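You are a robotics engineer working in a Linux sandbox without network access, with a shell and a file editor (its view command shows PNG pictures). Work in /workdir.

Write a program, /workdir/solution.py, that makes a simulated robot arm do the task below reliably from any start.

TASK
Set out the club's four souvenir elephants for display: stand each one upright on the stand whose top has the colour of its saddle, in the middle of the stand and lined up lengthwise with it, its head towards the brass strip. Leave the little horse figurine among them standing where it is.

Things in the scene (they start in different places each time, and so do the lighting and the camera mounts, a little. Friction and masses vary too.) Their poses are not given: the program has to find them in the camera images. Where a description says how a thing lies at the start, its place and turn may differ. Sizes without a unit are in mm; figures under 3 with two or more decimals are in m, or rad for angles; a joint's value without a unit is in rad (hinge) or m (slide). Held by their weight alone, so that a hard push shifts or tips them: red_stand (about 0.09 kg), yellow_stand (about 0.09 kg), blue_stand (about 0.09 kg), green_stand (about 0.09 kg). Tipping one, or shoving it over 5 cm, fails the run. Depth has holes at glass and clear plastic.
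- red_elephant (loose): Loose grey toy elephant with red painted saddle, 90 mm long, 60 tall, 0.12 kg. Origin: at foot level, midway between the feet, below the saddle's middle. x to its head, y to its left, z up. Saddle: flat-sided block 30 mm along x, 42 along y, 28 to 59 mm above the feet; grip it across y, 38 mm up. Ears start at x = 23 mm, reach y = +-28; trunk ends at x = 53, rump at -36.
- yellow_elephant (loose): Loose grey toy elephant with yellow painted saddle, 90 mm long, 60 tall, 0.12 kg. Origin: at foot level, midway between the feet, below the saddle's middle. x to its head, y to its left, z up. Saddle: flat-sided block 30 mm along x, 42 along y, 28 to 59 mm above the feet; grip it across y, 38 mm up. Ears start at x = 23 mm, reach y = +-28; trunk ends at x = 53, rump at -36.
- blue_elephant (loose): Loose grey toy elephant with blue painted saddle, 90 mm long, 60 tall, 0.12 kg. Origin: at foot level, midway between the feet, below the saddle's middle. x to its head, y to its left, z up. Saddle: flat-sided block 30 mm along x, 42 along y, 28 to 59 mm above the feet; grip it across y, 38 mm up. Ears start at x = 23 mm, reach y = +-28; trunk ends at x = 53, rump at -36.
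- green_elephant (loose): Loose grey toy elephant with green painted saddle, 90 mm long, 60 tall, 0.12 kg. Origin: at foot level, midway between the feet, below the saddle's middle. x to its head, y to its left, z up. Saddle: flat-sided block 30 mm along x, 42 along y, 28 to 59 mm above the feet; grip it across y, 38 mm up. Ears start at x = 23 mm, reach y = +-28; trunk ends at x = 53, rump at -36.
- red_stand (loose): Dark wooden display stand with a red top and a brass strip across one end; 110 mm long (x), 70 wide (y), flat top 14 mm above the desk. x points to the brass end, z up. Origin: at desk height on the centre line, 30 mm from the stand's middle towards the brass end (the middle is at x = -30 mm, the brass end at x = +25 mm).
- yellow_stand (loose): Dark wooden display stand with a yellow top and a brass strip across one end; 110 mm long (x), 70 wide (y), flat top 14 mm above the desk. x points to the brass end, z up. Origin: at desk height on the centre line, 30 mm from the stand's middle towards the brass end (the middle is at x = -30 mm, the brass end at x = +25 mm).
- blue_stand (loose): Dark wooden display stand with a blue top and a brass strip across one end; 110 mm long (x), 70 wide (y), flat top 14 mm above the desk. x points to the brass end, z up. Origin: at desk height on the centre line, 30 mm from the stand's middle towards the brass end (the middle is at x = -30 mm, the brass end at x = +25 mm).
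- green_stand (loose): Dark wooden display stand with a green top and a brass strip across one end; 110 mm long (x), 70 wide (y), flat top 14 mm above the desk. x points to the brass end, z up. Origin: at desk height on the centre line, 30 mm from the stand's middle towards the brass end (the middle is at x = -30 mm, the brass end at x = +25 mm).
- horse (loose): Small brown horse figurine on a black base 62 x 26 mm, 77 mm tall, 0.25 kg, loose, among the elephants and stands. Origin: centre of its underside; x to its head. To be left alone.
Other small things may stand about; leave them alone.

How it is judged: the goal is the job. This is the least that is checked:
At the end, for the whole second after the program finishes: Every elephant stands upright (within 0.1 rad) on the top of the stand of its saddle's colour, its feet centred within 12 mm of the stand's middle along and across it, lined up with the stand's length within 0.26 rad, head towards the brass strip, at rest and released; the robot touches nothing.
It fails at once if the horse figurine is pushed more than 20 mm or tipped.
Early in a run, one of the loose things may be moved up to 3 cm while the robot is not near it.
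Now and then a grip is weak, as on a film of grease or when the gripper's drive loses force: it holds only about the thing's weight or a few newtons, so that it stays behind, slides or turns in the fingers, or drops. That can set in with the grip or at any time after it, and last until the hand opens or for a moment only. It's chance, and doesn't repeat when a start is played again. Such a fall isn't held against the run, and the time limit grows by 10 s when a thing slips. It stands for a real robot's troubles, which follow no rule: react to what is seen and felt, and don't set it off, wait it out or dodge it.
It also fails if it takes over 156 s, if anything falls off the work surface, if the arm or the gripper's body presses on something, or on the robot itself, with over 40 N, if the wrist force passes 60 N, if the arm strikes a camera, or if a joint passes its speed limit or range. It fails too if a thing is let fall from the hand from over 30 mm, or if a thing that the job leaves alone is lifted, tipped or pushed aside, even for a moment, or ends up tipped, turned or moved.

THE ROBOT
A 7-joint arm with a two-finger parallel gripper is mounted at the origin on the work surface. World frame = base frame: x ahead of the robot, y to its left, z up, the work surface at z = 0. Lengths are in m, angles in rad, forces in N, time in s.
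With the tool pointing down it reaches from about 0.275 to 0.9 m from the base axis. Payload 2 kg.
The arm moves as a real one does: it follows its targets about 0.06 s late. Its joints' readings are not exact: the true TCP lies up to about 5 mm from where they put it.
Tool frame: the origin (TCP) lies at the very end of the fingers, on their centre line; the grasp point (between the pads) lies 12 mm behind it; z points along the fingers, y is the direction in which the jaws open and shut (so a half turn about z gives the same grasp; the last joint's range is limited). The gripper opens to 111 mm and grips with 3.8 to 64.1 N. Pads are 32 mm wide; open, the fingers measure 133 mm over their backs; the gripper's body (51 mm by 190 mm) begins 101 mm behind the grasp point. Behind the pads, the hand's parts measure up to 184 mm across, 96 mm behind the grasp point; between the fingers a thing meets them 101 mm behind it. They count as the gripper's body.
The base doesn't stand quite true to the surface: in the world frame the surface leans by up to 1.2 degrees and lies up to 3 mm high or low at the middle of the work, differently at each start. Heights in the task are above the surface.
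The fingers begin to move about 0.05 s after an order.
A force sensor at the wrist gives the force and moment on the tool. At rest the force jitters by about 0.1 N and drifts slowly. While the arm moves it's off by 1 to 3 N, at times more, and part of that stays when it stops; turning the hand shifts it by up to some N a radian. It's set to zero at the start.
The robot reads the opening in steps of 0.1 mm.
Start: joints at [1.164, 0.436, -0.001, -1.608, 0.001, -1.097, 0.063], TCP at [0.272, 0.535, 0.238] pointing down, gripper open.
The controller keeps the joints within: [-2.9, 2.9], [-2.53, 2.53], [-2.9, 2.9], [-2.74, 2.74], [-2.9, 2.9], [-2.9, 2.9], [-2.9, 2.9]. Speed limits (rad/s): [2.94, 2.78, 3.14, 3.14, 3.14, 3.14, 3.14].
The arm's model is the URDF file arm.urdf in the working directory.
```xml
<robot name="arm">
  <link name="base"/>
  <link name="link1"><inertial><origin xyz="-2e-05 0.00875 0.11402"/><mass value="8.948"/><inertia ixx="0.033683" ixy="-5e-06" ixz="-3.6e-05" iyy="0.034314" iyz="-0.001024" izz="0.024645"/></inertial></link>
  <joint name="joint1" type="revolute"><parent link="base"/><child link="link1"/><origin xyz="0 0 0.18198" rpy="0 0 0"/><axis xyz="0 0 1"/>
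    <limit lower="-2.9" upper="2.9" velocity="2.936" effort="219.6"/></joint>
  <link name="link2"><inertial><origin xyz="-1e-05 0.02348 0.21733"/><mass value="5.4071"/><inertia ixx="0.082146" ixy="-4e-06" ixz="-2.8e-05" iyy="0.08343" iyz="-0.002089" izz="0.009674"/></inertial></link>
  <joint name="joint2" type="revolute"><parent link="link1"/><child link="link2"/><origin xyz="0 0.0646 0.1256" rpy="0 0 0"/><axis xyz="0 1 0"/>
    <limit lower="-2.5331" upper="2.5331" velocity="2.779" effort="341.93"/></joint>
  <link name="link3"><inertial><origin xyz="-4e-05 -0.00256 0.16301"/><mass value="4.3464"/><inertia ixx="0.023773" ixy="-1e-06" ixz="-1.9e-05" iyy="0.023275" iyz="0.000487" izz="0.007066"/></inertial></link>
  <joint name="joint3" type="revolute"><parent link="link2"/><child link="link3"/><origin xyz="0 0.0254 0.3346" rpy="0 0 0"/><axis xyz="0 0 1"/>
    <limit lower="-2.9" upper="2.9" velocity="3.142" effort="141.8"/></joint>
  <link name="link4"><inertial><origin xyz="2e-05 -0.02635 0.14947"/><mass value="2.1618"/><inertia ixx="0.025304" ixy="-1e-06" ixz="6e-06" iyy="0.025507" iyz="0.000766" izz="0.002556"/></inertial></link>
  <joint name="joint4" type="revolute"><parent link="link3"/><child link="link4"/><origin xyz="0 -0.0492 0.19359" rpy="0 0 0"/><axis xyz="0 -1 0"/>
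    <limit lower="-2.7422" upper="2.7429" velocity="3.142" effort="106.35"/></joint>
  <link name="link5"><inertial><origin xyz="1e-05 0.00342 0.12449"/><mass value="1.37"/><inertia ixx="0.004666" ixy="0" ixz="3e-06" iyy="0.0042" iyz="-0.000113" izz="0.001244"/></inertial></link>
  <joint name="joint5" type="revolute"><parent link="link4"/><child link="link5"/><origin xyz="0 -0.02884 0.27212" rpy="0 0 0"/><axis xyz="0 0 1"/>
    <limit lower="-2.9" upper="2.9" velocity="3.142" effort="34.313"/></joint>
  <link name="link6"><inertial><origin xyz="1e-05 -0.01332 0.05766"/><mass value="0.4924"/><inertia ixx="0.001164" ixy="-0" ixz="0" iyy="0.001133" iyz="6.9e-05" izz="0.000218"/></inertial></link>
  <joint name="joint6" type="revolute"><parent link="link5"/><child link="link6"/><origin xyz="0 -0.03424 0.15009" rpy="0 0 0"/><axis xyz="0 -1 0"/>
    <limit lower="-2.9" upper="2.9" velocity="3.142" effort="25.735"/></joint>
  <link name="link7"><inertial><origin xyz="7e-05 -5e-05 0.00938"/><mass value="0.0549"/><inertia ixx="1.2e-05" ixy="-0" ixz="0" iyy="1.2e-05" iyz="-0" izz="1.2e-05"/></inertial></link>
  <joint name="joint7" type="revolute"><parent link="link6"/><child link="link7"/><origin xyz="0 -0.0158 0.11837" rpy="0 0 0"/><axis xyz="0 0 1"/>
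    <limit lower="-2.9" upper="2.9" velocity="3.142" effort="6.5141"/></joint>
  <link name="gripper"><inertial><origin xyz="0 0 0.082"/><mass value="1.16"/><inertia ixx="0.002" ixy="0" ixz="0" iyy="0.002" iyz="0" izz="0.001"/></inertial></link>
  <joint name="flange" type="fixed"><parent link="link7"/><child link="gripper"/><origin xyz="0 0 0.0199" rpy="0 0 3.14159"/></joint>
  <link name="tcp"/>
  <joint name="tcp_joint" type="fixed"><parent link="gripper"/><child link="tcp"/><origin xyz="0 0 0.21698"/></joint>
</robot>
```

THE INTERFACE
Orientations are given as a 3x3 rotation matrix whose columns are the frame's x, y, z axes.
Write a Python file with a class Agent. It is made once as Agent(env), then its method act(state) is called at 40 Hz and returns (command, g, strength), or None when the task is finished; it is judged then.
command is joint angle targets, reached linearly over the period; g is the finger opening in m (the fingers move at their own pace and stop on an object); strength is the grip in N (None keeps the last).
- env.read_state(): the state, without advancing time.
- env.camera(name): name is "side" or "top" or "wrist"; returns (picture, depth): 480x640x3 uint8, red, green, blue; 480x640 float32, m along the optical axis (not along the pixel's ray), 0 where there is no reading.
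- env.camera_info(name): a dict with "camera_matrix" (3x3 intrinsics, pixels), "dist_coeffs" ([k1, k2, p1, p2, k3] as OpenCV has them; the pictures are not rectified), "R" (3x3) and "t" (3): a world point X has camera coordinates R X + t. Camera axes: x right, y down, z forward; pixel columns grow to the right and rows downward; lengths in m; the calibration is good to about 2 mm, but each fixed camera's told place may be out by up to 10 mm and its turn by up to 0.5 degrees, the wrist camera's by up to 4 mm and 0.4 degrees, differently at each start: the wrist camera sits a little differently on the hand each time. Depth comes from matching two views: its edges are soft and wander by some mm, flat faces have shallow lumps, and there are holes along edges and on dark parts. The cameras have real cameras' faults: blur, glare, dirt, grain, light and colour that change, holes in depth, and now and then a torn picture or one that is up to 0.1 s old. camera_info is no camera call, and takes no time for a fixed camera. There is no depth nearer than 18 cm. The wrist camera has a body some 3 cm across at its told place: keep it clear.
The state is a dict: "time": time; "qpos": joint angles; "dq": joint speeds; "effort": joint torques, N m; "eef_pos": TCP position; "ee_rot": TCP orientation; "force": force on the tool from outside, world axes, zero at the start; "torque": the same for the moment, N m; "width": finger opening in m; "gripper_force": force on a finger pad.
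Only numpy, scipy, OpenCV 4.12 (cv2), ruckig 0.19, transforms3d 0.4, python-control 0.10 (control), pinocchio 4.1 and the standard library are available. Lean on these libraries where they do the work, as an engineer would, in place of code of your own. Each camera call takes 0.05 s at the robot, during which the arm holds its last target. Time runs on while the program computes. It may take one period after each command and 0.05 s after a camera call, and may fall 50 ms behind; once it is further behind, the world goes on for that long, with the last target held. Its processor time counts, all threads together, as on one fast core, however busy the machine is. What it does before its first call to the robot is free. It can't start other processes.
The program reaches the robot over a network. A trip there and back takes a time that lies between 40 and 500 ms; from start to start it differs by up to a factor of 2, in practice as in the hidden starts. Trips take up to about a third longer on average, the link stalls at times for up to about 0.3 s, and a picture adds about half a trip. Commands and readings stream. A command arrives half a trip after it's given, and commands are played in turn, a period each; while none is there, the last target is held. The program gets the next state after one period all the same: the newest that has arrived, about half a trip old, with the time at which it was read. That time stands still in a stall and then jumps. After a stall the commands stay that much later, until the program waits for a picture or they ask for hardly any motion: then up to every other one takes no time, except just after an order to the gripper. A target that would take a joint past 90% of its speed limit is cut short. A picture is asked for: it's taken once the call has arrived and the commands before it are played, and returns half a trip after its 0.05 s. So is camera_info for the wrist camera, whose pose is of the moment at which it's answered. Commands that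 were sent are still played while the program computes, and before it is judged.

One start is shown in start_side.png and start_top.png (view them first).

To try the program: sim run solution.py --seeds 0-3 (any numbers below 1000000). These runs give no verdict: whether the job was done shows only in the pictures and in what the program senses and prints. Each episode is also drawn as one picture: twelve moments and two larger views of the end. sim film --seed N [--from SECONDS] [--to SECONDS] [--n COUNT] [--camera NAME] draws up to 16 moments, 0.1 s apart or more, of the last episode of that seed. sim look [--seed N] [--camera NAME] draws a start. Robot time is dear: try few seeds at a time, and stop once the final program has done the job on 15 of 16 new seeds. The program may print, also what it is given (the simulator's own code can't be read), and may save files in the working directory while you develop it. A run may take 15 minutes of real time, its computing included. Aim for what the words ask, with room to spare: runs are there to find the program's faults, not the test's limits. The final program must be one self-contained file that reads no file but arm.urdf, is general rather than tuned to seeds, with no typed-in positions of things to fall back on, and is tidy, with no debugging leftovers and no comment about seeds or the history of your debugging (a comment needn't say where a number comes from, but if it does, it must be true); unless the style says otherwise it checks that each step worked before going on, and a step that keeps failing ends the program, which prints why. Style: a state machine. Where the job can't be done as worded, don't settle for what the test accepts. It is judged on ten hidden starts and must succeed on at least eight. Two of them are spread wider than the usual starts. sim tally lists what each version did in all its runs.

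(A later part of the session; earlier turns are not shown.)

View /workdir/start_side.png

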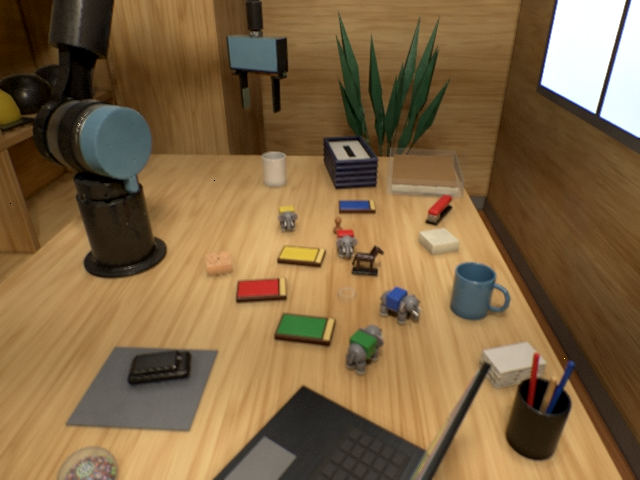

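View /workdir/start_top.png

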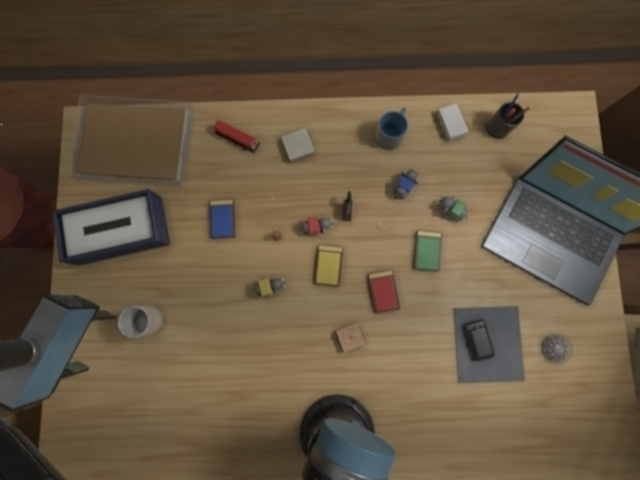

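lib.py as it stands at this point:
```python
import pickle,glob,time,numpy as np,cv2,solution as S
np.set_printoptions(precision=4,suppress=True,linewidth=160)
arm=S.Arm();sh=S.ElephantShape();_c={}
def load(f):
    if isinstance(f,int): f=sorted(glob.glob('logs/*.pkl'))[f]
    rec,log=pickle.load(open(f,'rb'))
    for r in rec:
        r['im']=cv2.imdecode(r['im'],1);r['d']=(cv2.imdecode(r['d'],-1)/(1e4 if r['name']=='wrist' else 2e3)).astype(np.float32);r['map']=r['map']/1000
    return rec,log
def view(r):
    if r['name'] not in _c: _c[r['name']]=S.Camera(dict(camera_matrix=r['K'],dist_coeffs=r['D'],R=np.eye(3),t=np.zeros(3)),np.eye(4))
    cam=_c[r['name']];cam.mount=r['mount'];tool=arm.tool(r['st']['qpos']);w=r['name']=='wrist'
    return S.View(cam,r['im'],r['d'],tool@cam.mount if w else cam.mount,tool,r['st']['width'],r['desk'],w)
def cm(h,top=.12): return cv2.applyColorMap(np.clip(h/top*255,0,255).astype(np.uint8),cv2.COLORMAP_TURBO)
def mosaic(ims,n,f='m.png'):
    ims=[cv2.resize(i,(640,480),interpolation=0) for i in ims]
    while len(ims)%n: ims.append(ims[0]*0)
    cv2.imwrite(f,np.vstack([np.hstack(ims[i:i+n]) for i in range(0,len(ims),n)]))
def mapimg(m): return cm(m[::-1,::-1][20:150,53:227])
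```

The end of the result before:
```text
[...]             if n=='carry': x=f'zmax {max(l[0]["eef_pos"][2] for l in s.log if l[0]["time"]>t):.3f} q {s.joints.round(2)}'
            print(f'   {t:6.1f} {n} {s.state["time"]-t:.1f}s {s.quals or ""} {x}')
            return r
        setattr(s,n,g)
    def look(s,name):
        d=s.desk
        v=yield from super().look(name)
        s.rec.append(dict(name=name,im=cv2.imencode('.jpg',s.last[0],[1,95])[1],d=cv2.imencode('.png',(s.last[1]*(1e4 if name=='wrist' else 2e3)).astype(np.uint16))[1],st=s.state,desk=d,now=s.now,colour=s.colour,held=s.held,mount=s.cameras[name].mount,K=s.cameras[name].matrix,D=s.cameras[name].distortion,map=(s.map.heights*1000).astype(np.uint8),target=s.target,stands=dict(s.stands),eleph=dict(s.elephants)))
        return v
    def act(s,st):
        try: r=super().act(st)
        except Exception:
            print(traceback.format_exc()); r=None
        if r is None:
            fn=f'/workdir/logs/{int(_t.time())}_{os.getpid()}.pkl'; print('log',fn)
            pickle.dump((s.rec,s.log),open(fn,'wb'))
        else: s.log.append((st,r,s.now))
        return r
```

```bash
cd /workdir && ls -la logs && cat > g1.py <<'E'
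from lib import *
ims=[]
for f in sorted(glob.glob('logs/*.pkl')):
    rec,log=load(f)
    tops=[r for r in rec if r['name']=='top'];ws=[r for r in rec if r['name']=='wrist']
    for r in (tops[0],ws[0],ws[len(ws)//2]):
        ims.append(r['im'][...,::-1].copy())
mosaic(ims,3)
E
python g1.py
```

View /workdir/m.png

```text
total 84264
drwxr-xr-x 2 agent agent     4096 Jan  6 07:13 .
drwxr-xr-x 7 agent agent     4096 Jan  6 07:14 ..
-rw-r--r-- 1 agent agent 19040457 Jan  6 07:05 1799219131_32690.pkl
-rw-r--r-- 1 agent agent 20190430 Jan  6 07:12 1799219555_3274.pkl
-rw-r--r-- 1 agent agent 23690916 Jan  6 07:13 1799219596_3272.pkl
-rw-r--r-- 1 agent agent 23348286 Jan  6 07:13 1799219602_3273.pkl
```

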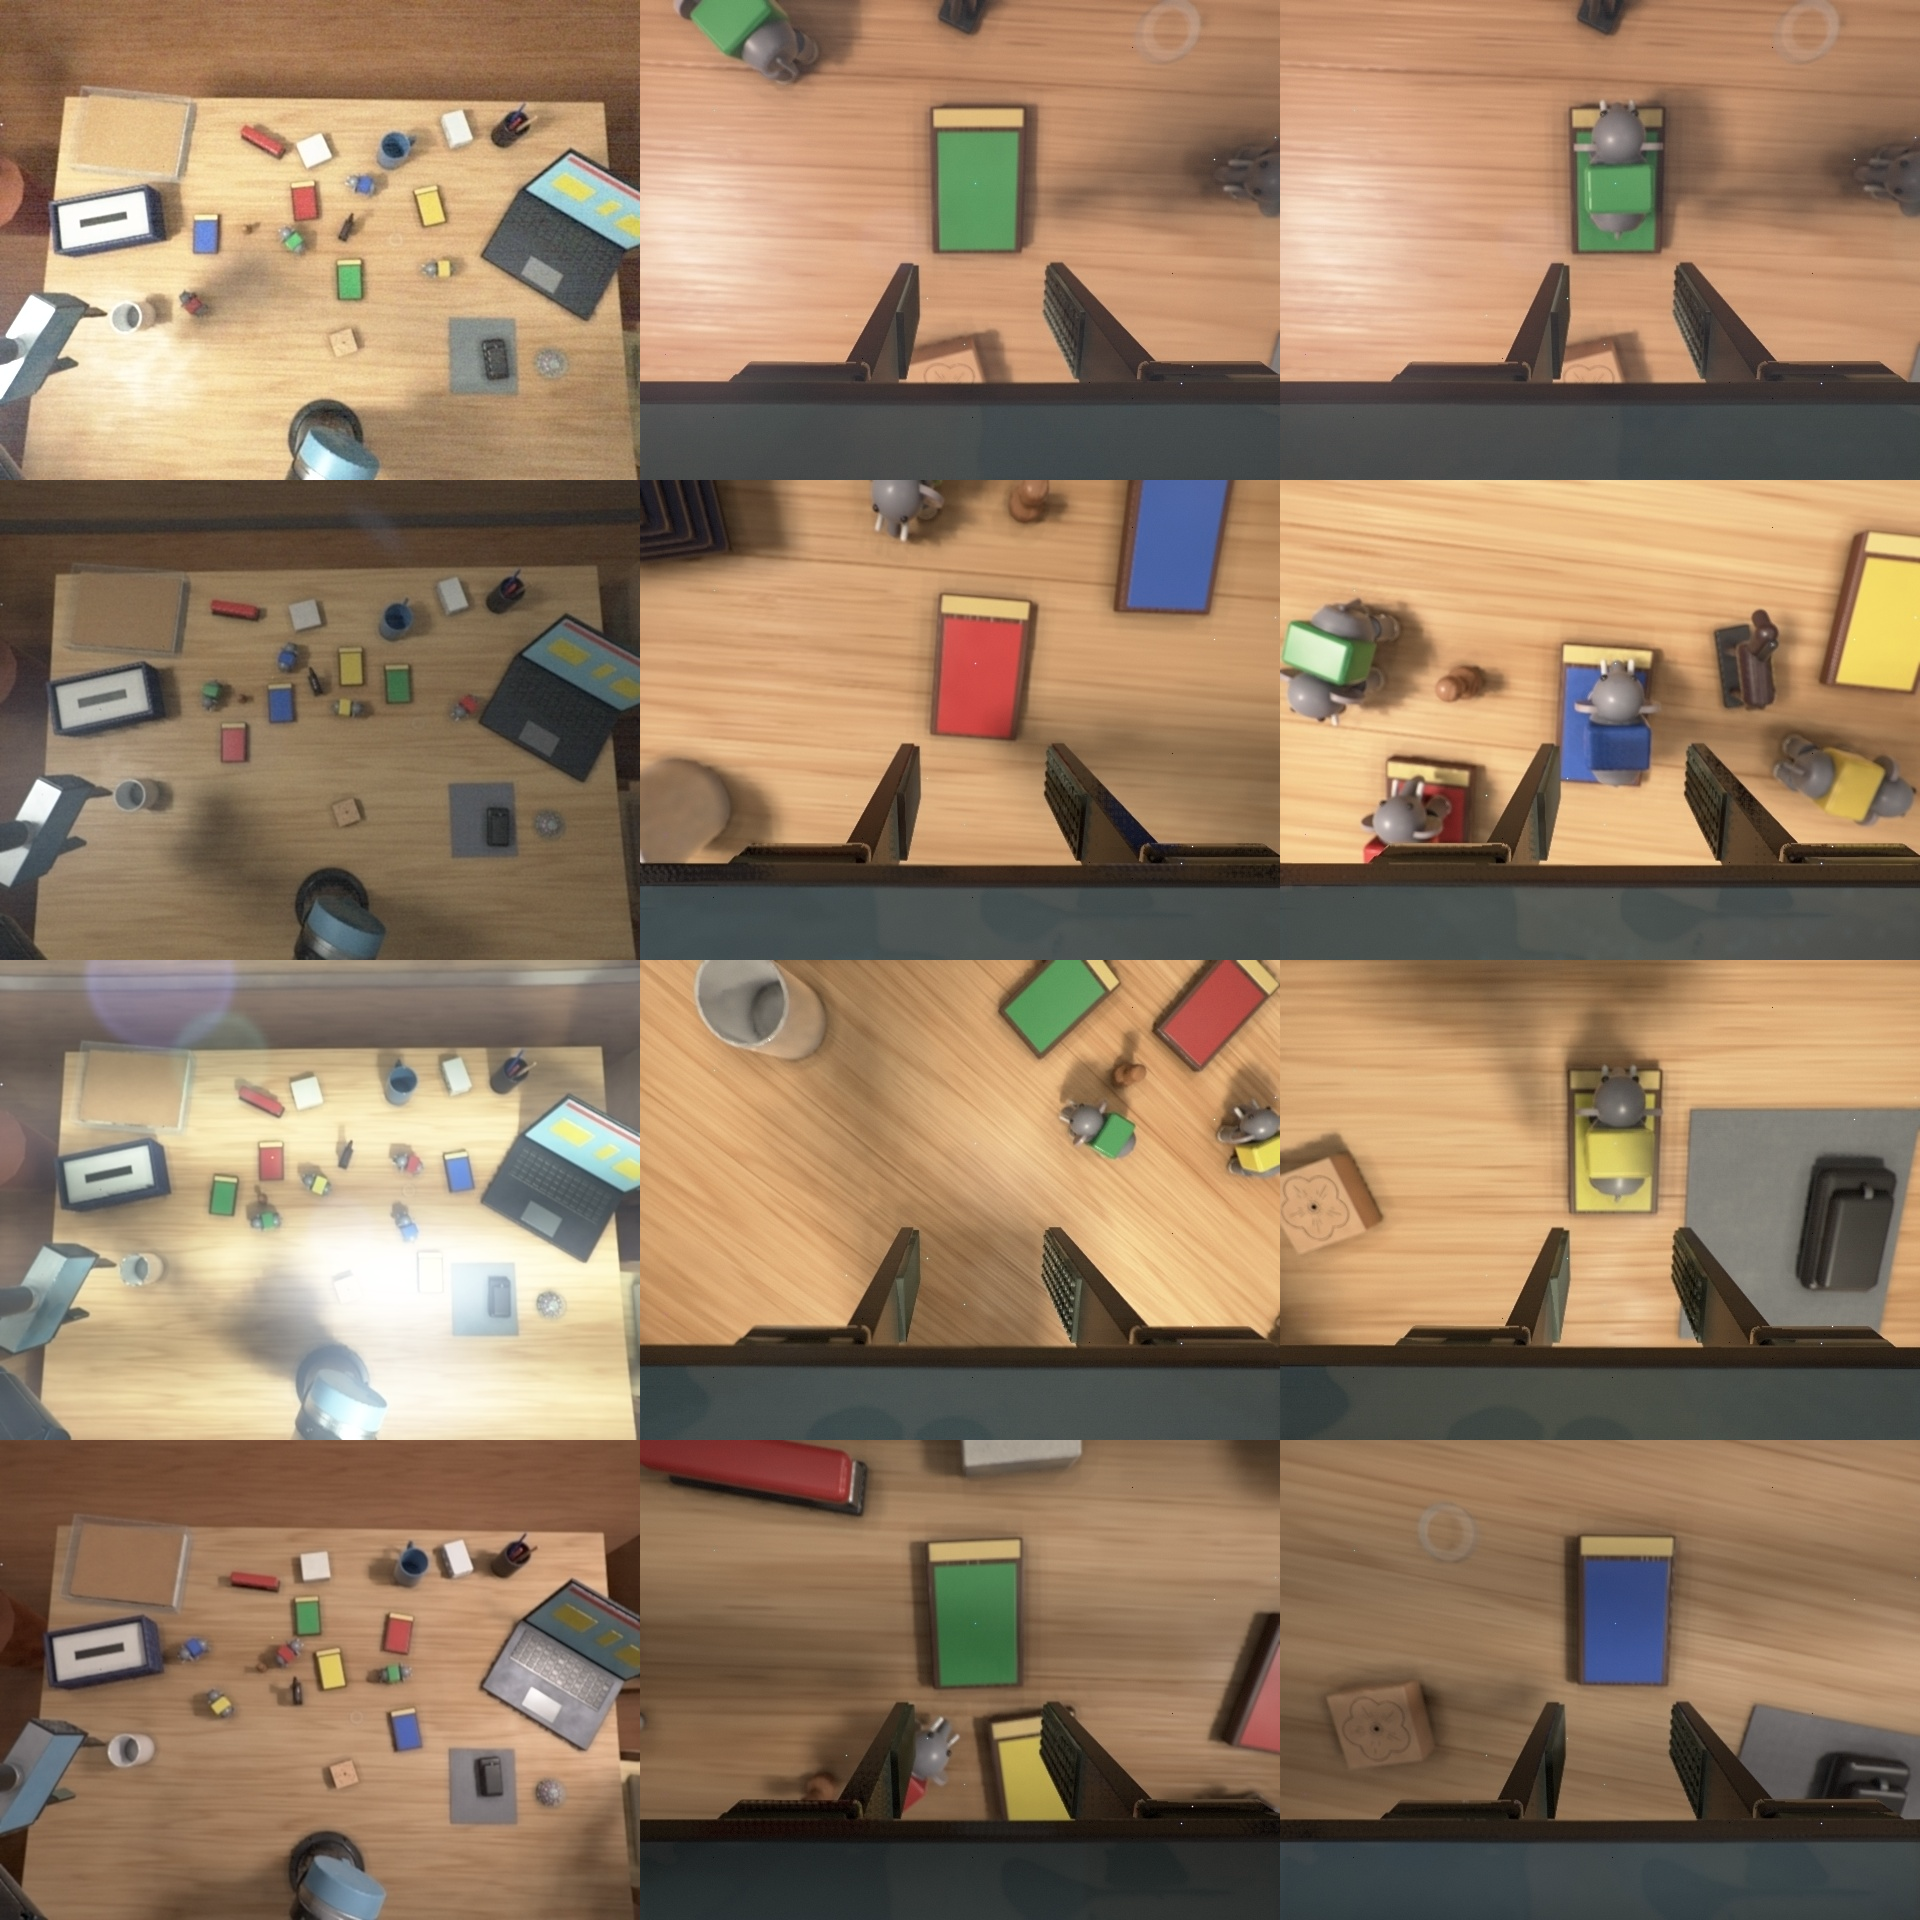

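```bash
cd /workdir && time sim look --seed 500 --camera wrist; sim look --help | head -20; sim tally
```

```text
picture: /workdir/pics/look_8.png
usage: sim look [-h] [--seed SEED] [--camera CAMERA]

options:
  -h, --help       show this help message and exit
  --seed SEED
  --camera CAMERA
version 1, probe.py: 2 runs, on seeds 1-2; peak wrist force 6 N, highest fall 0 mm, largest shift of a thing to be left alone 0 mm
version 2, probe2.py: 1 runs, on seeds 1; peak wrist force 46 N, highest fall 2 mm, largest shift of a thing to be left alone 0 mm
version 3, dev.py: 2 runs, on seeds 1-2; peak wrist force 18 N, highest fall 0 mm, largest shift of a thing to be left alone 0 mm
version 4, dev.py: 2 runs, on seeds 4-5; peak wrist force 18 N, highest fall 3 mm, largest shift of a thing to be left alone 0 mm
version 5, dev.py: 3 runs, on seeds 6-8; peak wrist force 19 N, highest fall 34 mm, largest shift of a thing to be left alone 0 mm
version 6, dev.py: 2 runs, on seeds 9-10; peak wrist force 20 N, highest fall 0 mm, largest shift of a thing to be left alone 0 mm
version 7, dev.py: 1 runs, on seeds 9; peak wrist force 21 N, highest fall 1 mm, largest shift of a thing to be left alone 0 mm
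version 8, dev2.py: 3 runs, on seeds 11-13; peak wrist force 20 N, highest fall 45 mm, largest shift of a thing to be left alone 0 mm
The program as it stands hasn't run.

real	0m5.922s
user	0m0.067s
sys	0m0.022s
```

```bash
cd /workdir && mkdir -p looks && for s in $(seq 500 535); do p=$(sim look --seed $s --camera wrist | sed 's/picture: //'); mv $p looks/w$s.png; done; python - <<'E'
import cv2,glob,numpy as np
ims=[cv2.resize(cv2.imread(f),(320,240),interpolation=cv2.INTER_AREA) for f in sorted(glob.glob('looks/w*.png'))]
cv2.imwrite('m.png',np.vstack([np.hstack(ims[i:i+6]) for i in range(0,36,6)]))
E
```

View /workdir/m.png

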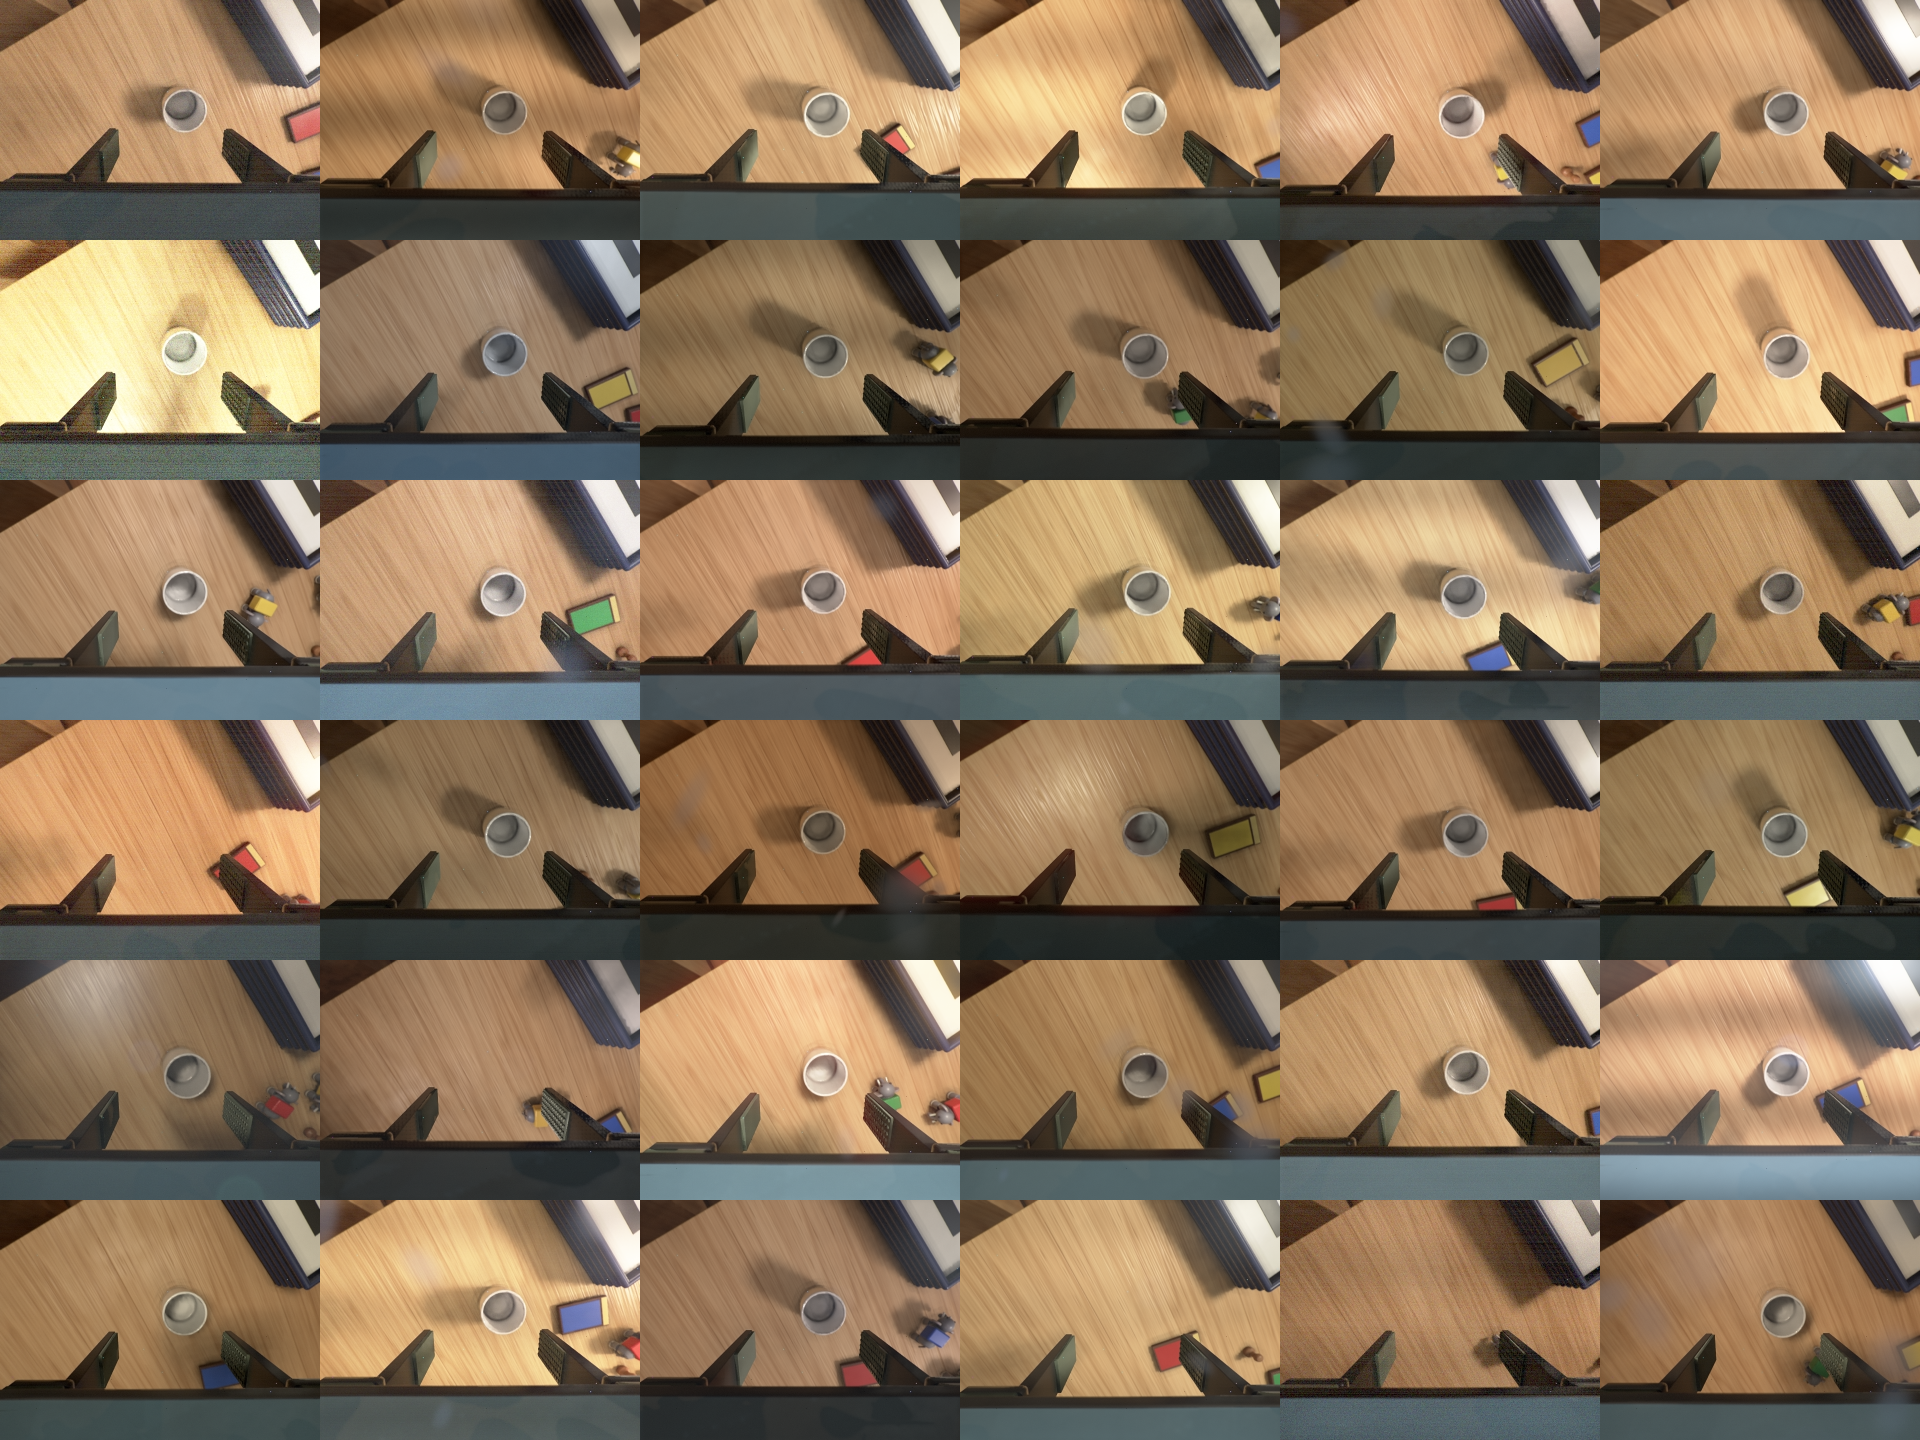

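```bash
cd /workdir && cat > g2.py <<'E'
from lib import *
for f in sorted(glob.glob('logs/*.pkl')):
    rec,log=load(f)
    fin=rec[-1]['stands']
    print(f)
    first=[r for r in rec if r['name']=='top'][0]
    stats={}
    for r in [first]+[r for r in rec if r['name']=='wrist']:
        v=view(r);hsv=cv2.cvtColor(v.rgb,cv2.COLOR_RGB2HSV)
        for c in S.COLOURS:
            l=S.to_local(fin[c],v.points)
            m=v.valid&(np.abs(l[...,0]+.008)<.035)&(np.abs(l[...,1])<.022)&(np.abs(l[...,2])<.005)
            if m.sum()>(60 if r is first else 1500):
                stats.setdefault((r['name'],c),[]).append(np.r_[np.median(hsv[m],0),v.painted[c][m].mean()])
    for k,a in stats.items():
        a=np.array(a);a[:,0]=(a[:,0]+60)%360-60;print(k,len(a),a.min(0).round(2),a.max(0).round(2))
    v=view(first);w=v.valid&(np.abs(v.height)<.003);print('wood',np.median(first['im'][w],0),'dark',np.percentile(first['im'].reshape(-1,3),1,axis=0))
for s in (500,523,524,529,521,531):
    im=cv2.imread(f'looks/w{s}.png')[...,::-1];print(s,im.shape,np.median(im[100:250,50:250].reshape(-1,3),0))
    x,y={500:(612,246),523:(412,345),524:(560,292),529:(490,275),521:(545,232),531:(525,230)}[s]
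    p=np.median(im[y-5:y+5,x-5:x+5].reshape(-1,3),0);b=(p*(.78,.61,.41)/np.median(im[100:250,50:250].reshape(-1,3),0)).astype(np.float32)
    print('   ',p,cv2.cvtColor(b[None,None],cv2.COLOR_RGB2HSV))
E
python g2.py
```

```bash
cd /workdir && for s in $(seq 500 523); do p=$(sim look --seed $s --camera top | sed 's/picture: //'); mv $p looks/t$s.png; done; python - <<'E'
import cv2,glob,numpy as np
ims=[cv2.imread(f)[90:410,80:560] for f in sorted(glob.glob('looks/t*.png'))]
cv2.imwrite('m1.png',np.vstack([np.hstack(ims[i:i+4]) for i in range(0,24,4)]))
E
```

View /workdir/m1.png

```text
logs/1799219131_32690.pkl
('top', 'red') 1 [6.43 0.63 0.77 1.  ] [6.43 0.63 0.77 1.  ]
('top', 'yellow') 1 [45.4   0.6   0.85  1.  ] [45.4   0.6   0.85  1.  ]
('top', 'green') 1 [113.41   0.45   0.62   1.  ] [113.41   0.45   0.62   1.  ]
('top', 'blue') 1 [223.43   0.37   0.64   0.89] [223.43   0.37   0.64   0.89]
('wrist', 'green') 6 [116.45   0.42   0.45   1.  ] [119.6    0.47   0.64   1.  ]
('wrist', 'red') 13 [3.22 0.37 0.32 0.33] [10.56  0.62  0.7   1.  ]
('wrist', 'blue') 7 [218.86   0.26   0.53   0.64] [222.1    0.45   0.63   1.  ]
('wrist', 'yellow') 4 [41.91  0.6   0.86  1.  ] [42.28  0.62  0.89  1.  ]
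wood [222. 186. 140.] dark [66. 57. 46.]
logs/1799219555_3274.pkl
('top', 'red') 1 [6.02 0.51 0.93 1.  ] [6.02 0.51 0.93 1.  ]
('top', 'yellow') 1 [43.96  0.61  0.92  0.93] [43.96  0.61  0.92  0.93]
('top', 'green') 1 [96.12  0.4   0.55  0.71] [96.12  0.4   0.55  0.71]
('top', 'blue') 1 [222.38   0.42   0.64   0.97] [222.38   0.42   0.64   0.97]
('wrist', 'red') 1 [3.6  0.67 0.81 1.  ] [3.6  0.67 0.81 1.  ]
('wrist', 'blue') 7 [220.32   0.51   0.3    0.89] [222.71   0.53   0.66   1.  ]
('wrist', 'green') 16 [111.22   0.39   0.39   1.  ] [118.11   0.47   0.61   1.  ]
('wrist', 'yellow') 21 [43.28  0.53  0.45  0.93] [49.88  0.63  0.89  1.  ]
wood [131. 110.  82.] dark [36. 35. 32.]
logs/1799219596_3272.pkl
('top', 'red') 1 [10.75  0.57  0.72  0.79] [10.75  0.57  0.72  0.79]
('top', 'yellow') 1 [32.7   0.3   0.89  0.  ] [32.7   0.3   0.89  0.  ]
('top', 'green') 1 [103.86   0.42   0.48   0.91] [103.86   0.42   0.48   0.91]
('top', 'blue') 1 [219.94   0.25   0.56   0.47] [219.94   0.25   0.56   0.47]
('wrist', 'red') 16 [4.42 0.61 0.33 0.5 ] [5.78 0.67 0.68 1.  ]
('wrist', 'green') 9 [115.86   0.42   0.42   1.  ] [121.38   0.46   0.63   1.  ]
('wrist', 'yellow') 3 [53.99  0.5   0.85  1.  ] [58.44  0.57  0.87  1.  ]
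('wrist', 'blue') 4 [220.5    0.51   0.59   1.  ] [222.78   0.6    0.65   1.  ]
wood [224. 203. 163.] dark [77. 80. 76.]
logs/1799219602_3273.pkl
('top', 'red') 1 [6.23 0.62 0.89 0.95] [6.23 0.62 0.89 0.95]
('top', 'yellow') 1 [49.95  0.59  1.06  0.95] [49.95  0.59  1.06  0.95]
('top', 'green') 1 [115.03   0.45   0.69   1.  ] [115.03   0.45   0.69   1.  ]
('top', 'blue') 1 [224.63   0.44   0.73   0.85] [224.63   0.44   0.73   0.85]
('wrist', 'green') 11 [116.27   0.44   0.53   1.  ] [120.61   0.47   0.69   1.  ]
('wrist', 'red') 7 [4.43 0.37 0.37 0.  ] [16.23  0.68  0.91  1.  ]
('wrist', 'blue') 4 [221.75   0.52   0.61   1.  ] [222.1    0.56   0.73   1.  ]
('wrist', 'yellow') 12 [48.83  0.58  0.6   1.  ] [50.75  0.65  1.16  1.  ]
wood [164. 127.  97.] dark [44. 29. 17.]
500 (480, 640, 3) [190. 148. 106.]
    [220. 119. 111.] [[[7.7414 0.5246 0.9032]]]
523 (480, 640, 3) [152. 123.  84.]
    [215. 200. 123.] [[[46.7076  0.4558  1.1033]]]
524 (480, 640, 3) [145. 121.  94.]
    [131.  53.  52.] [[[5.0701 0.6781 0.7047]]]
529 (480, 640, 3) [223. 176. 135.]
    [ 88.5 100.  149.5] [[[224.6188   0.3182   0.454 ]]]
521 (480, 640, 3) [182. 147. 108.]
    [91.  78.5 32. ] [[[45.643   0.6885  0.39  ]]]
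531 (480, 640, 3) [224. 179. 123.]
    [112. 124. 183.] [[[231.1173   0.3607   0.61  ]]]
```

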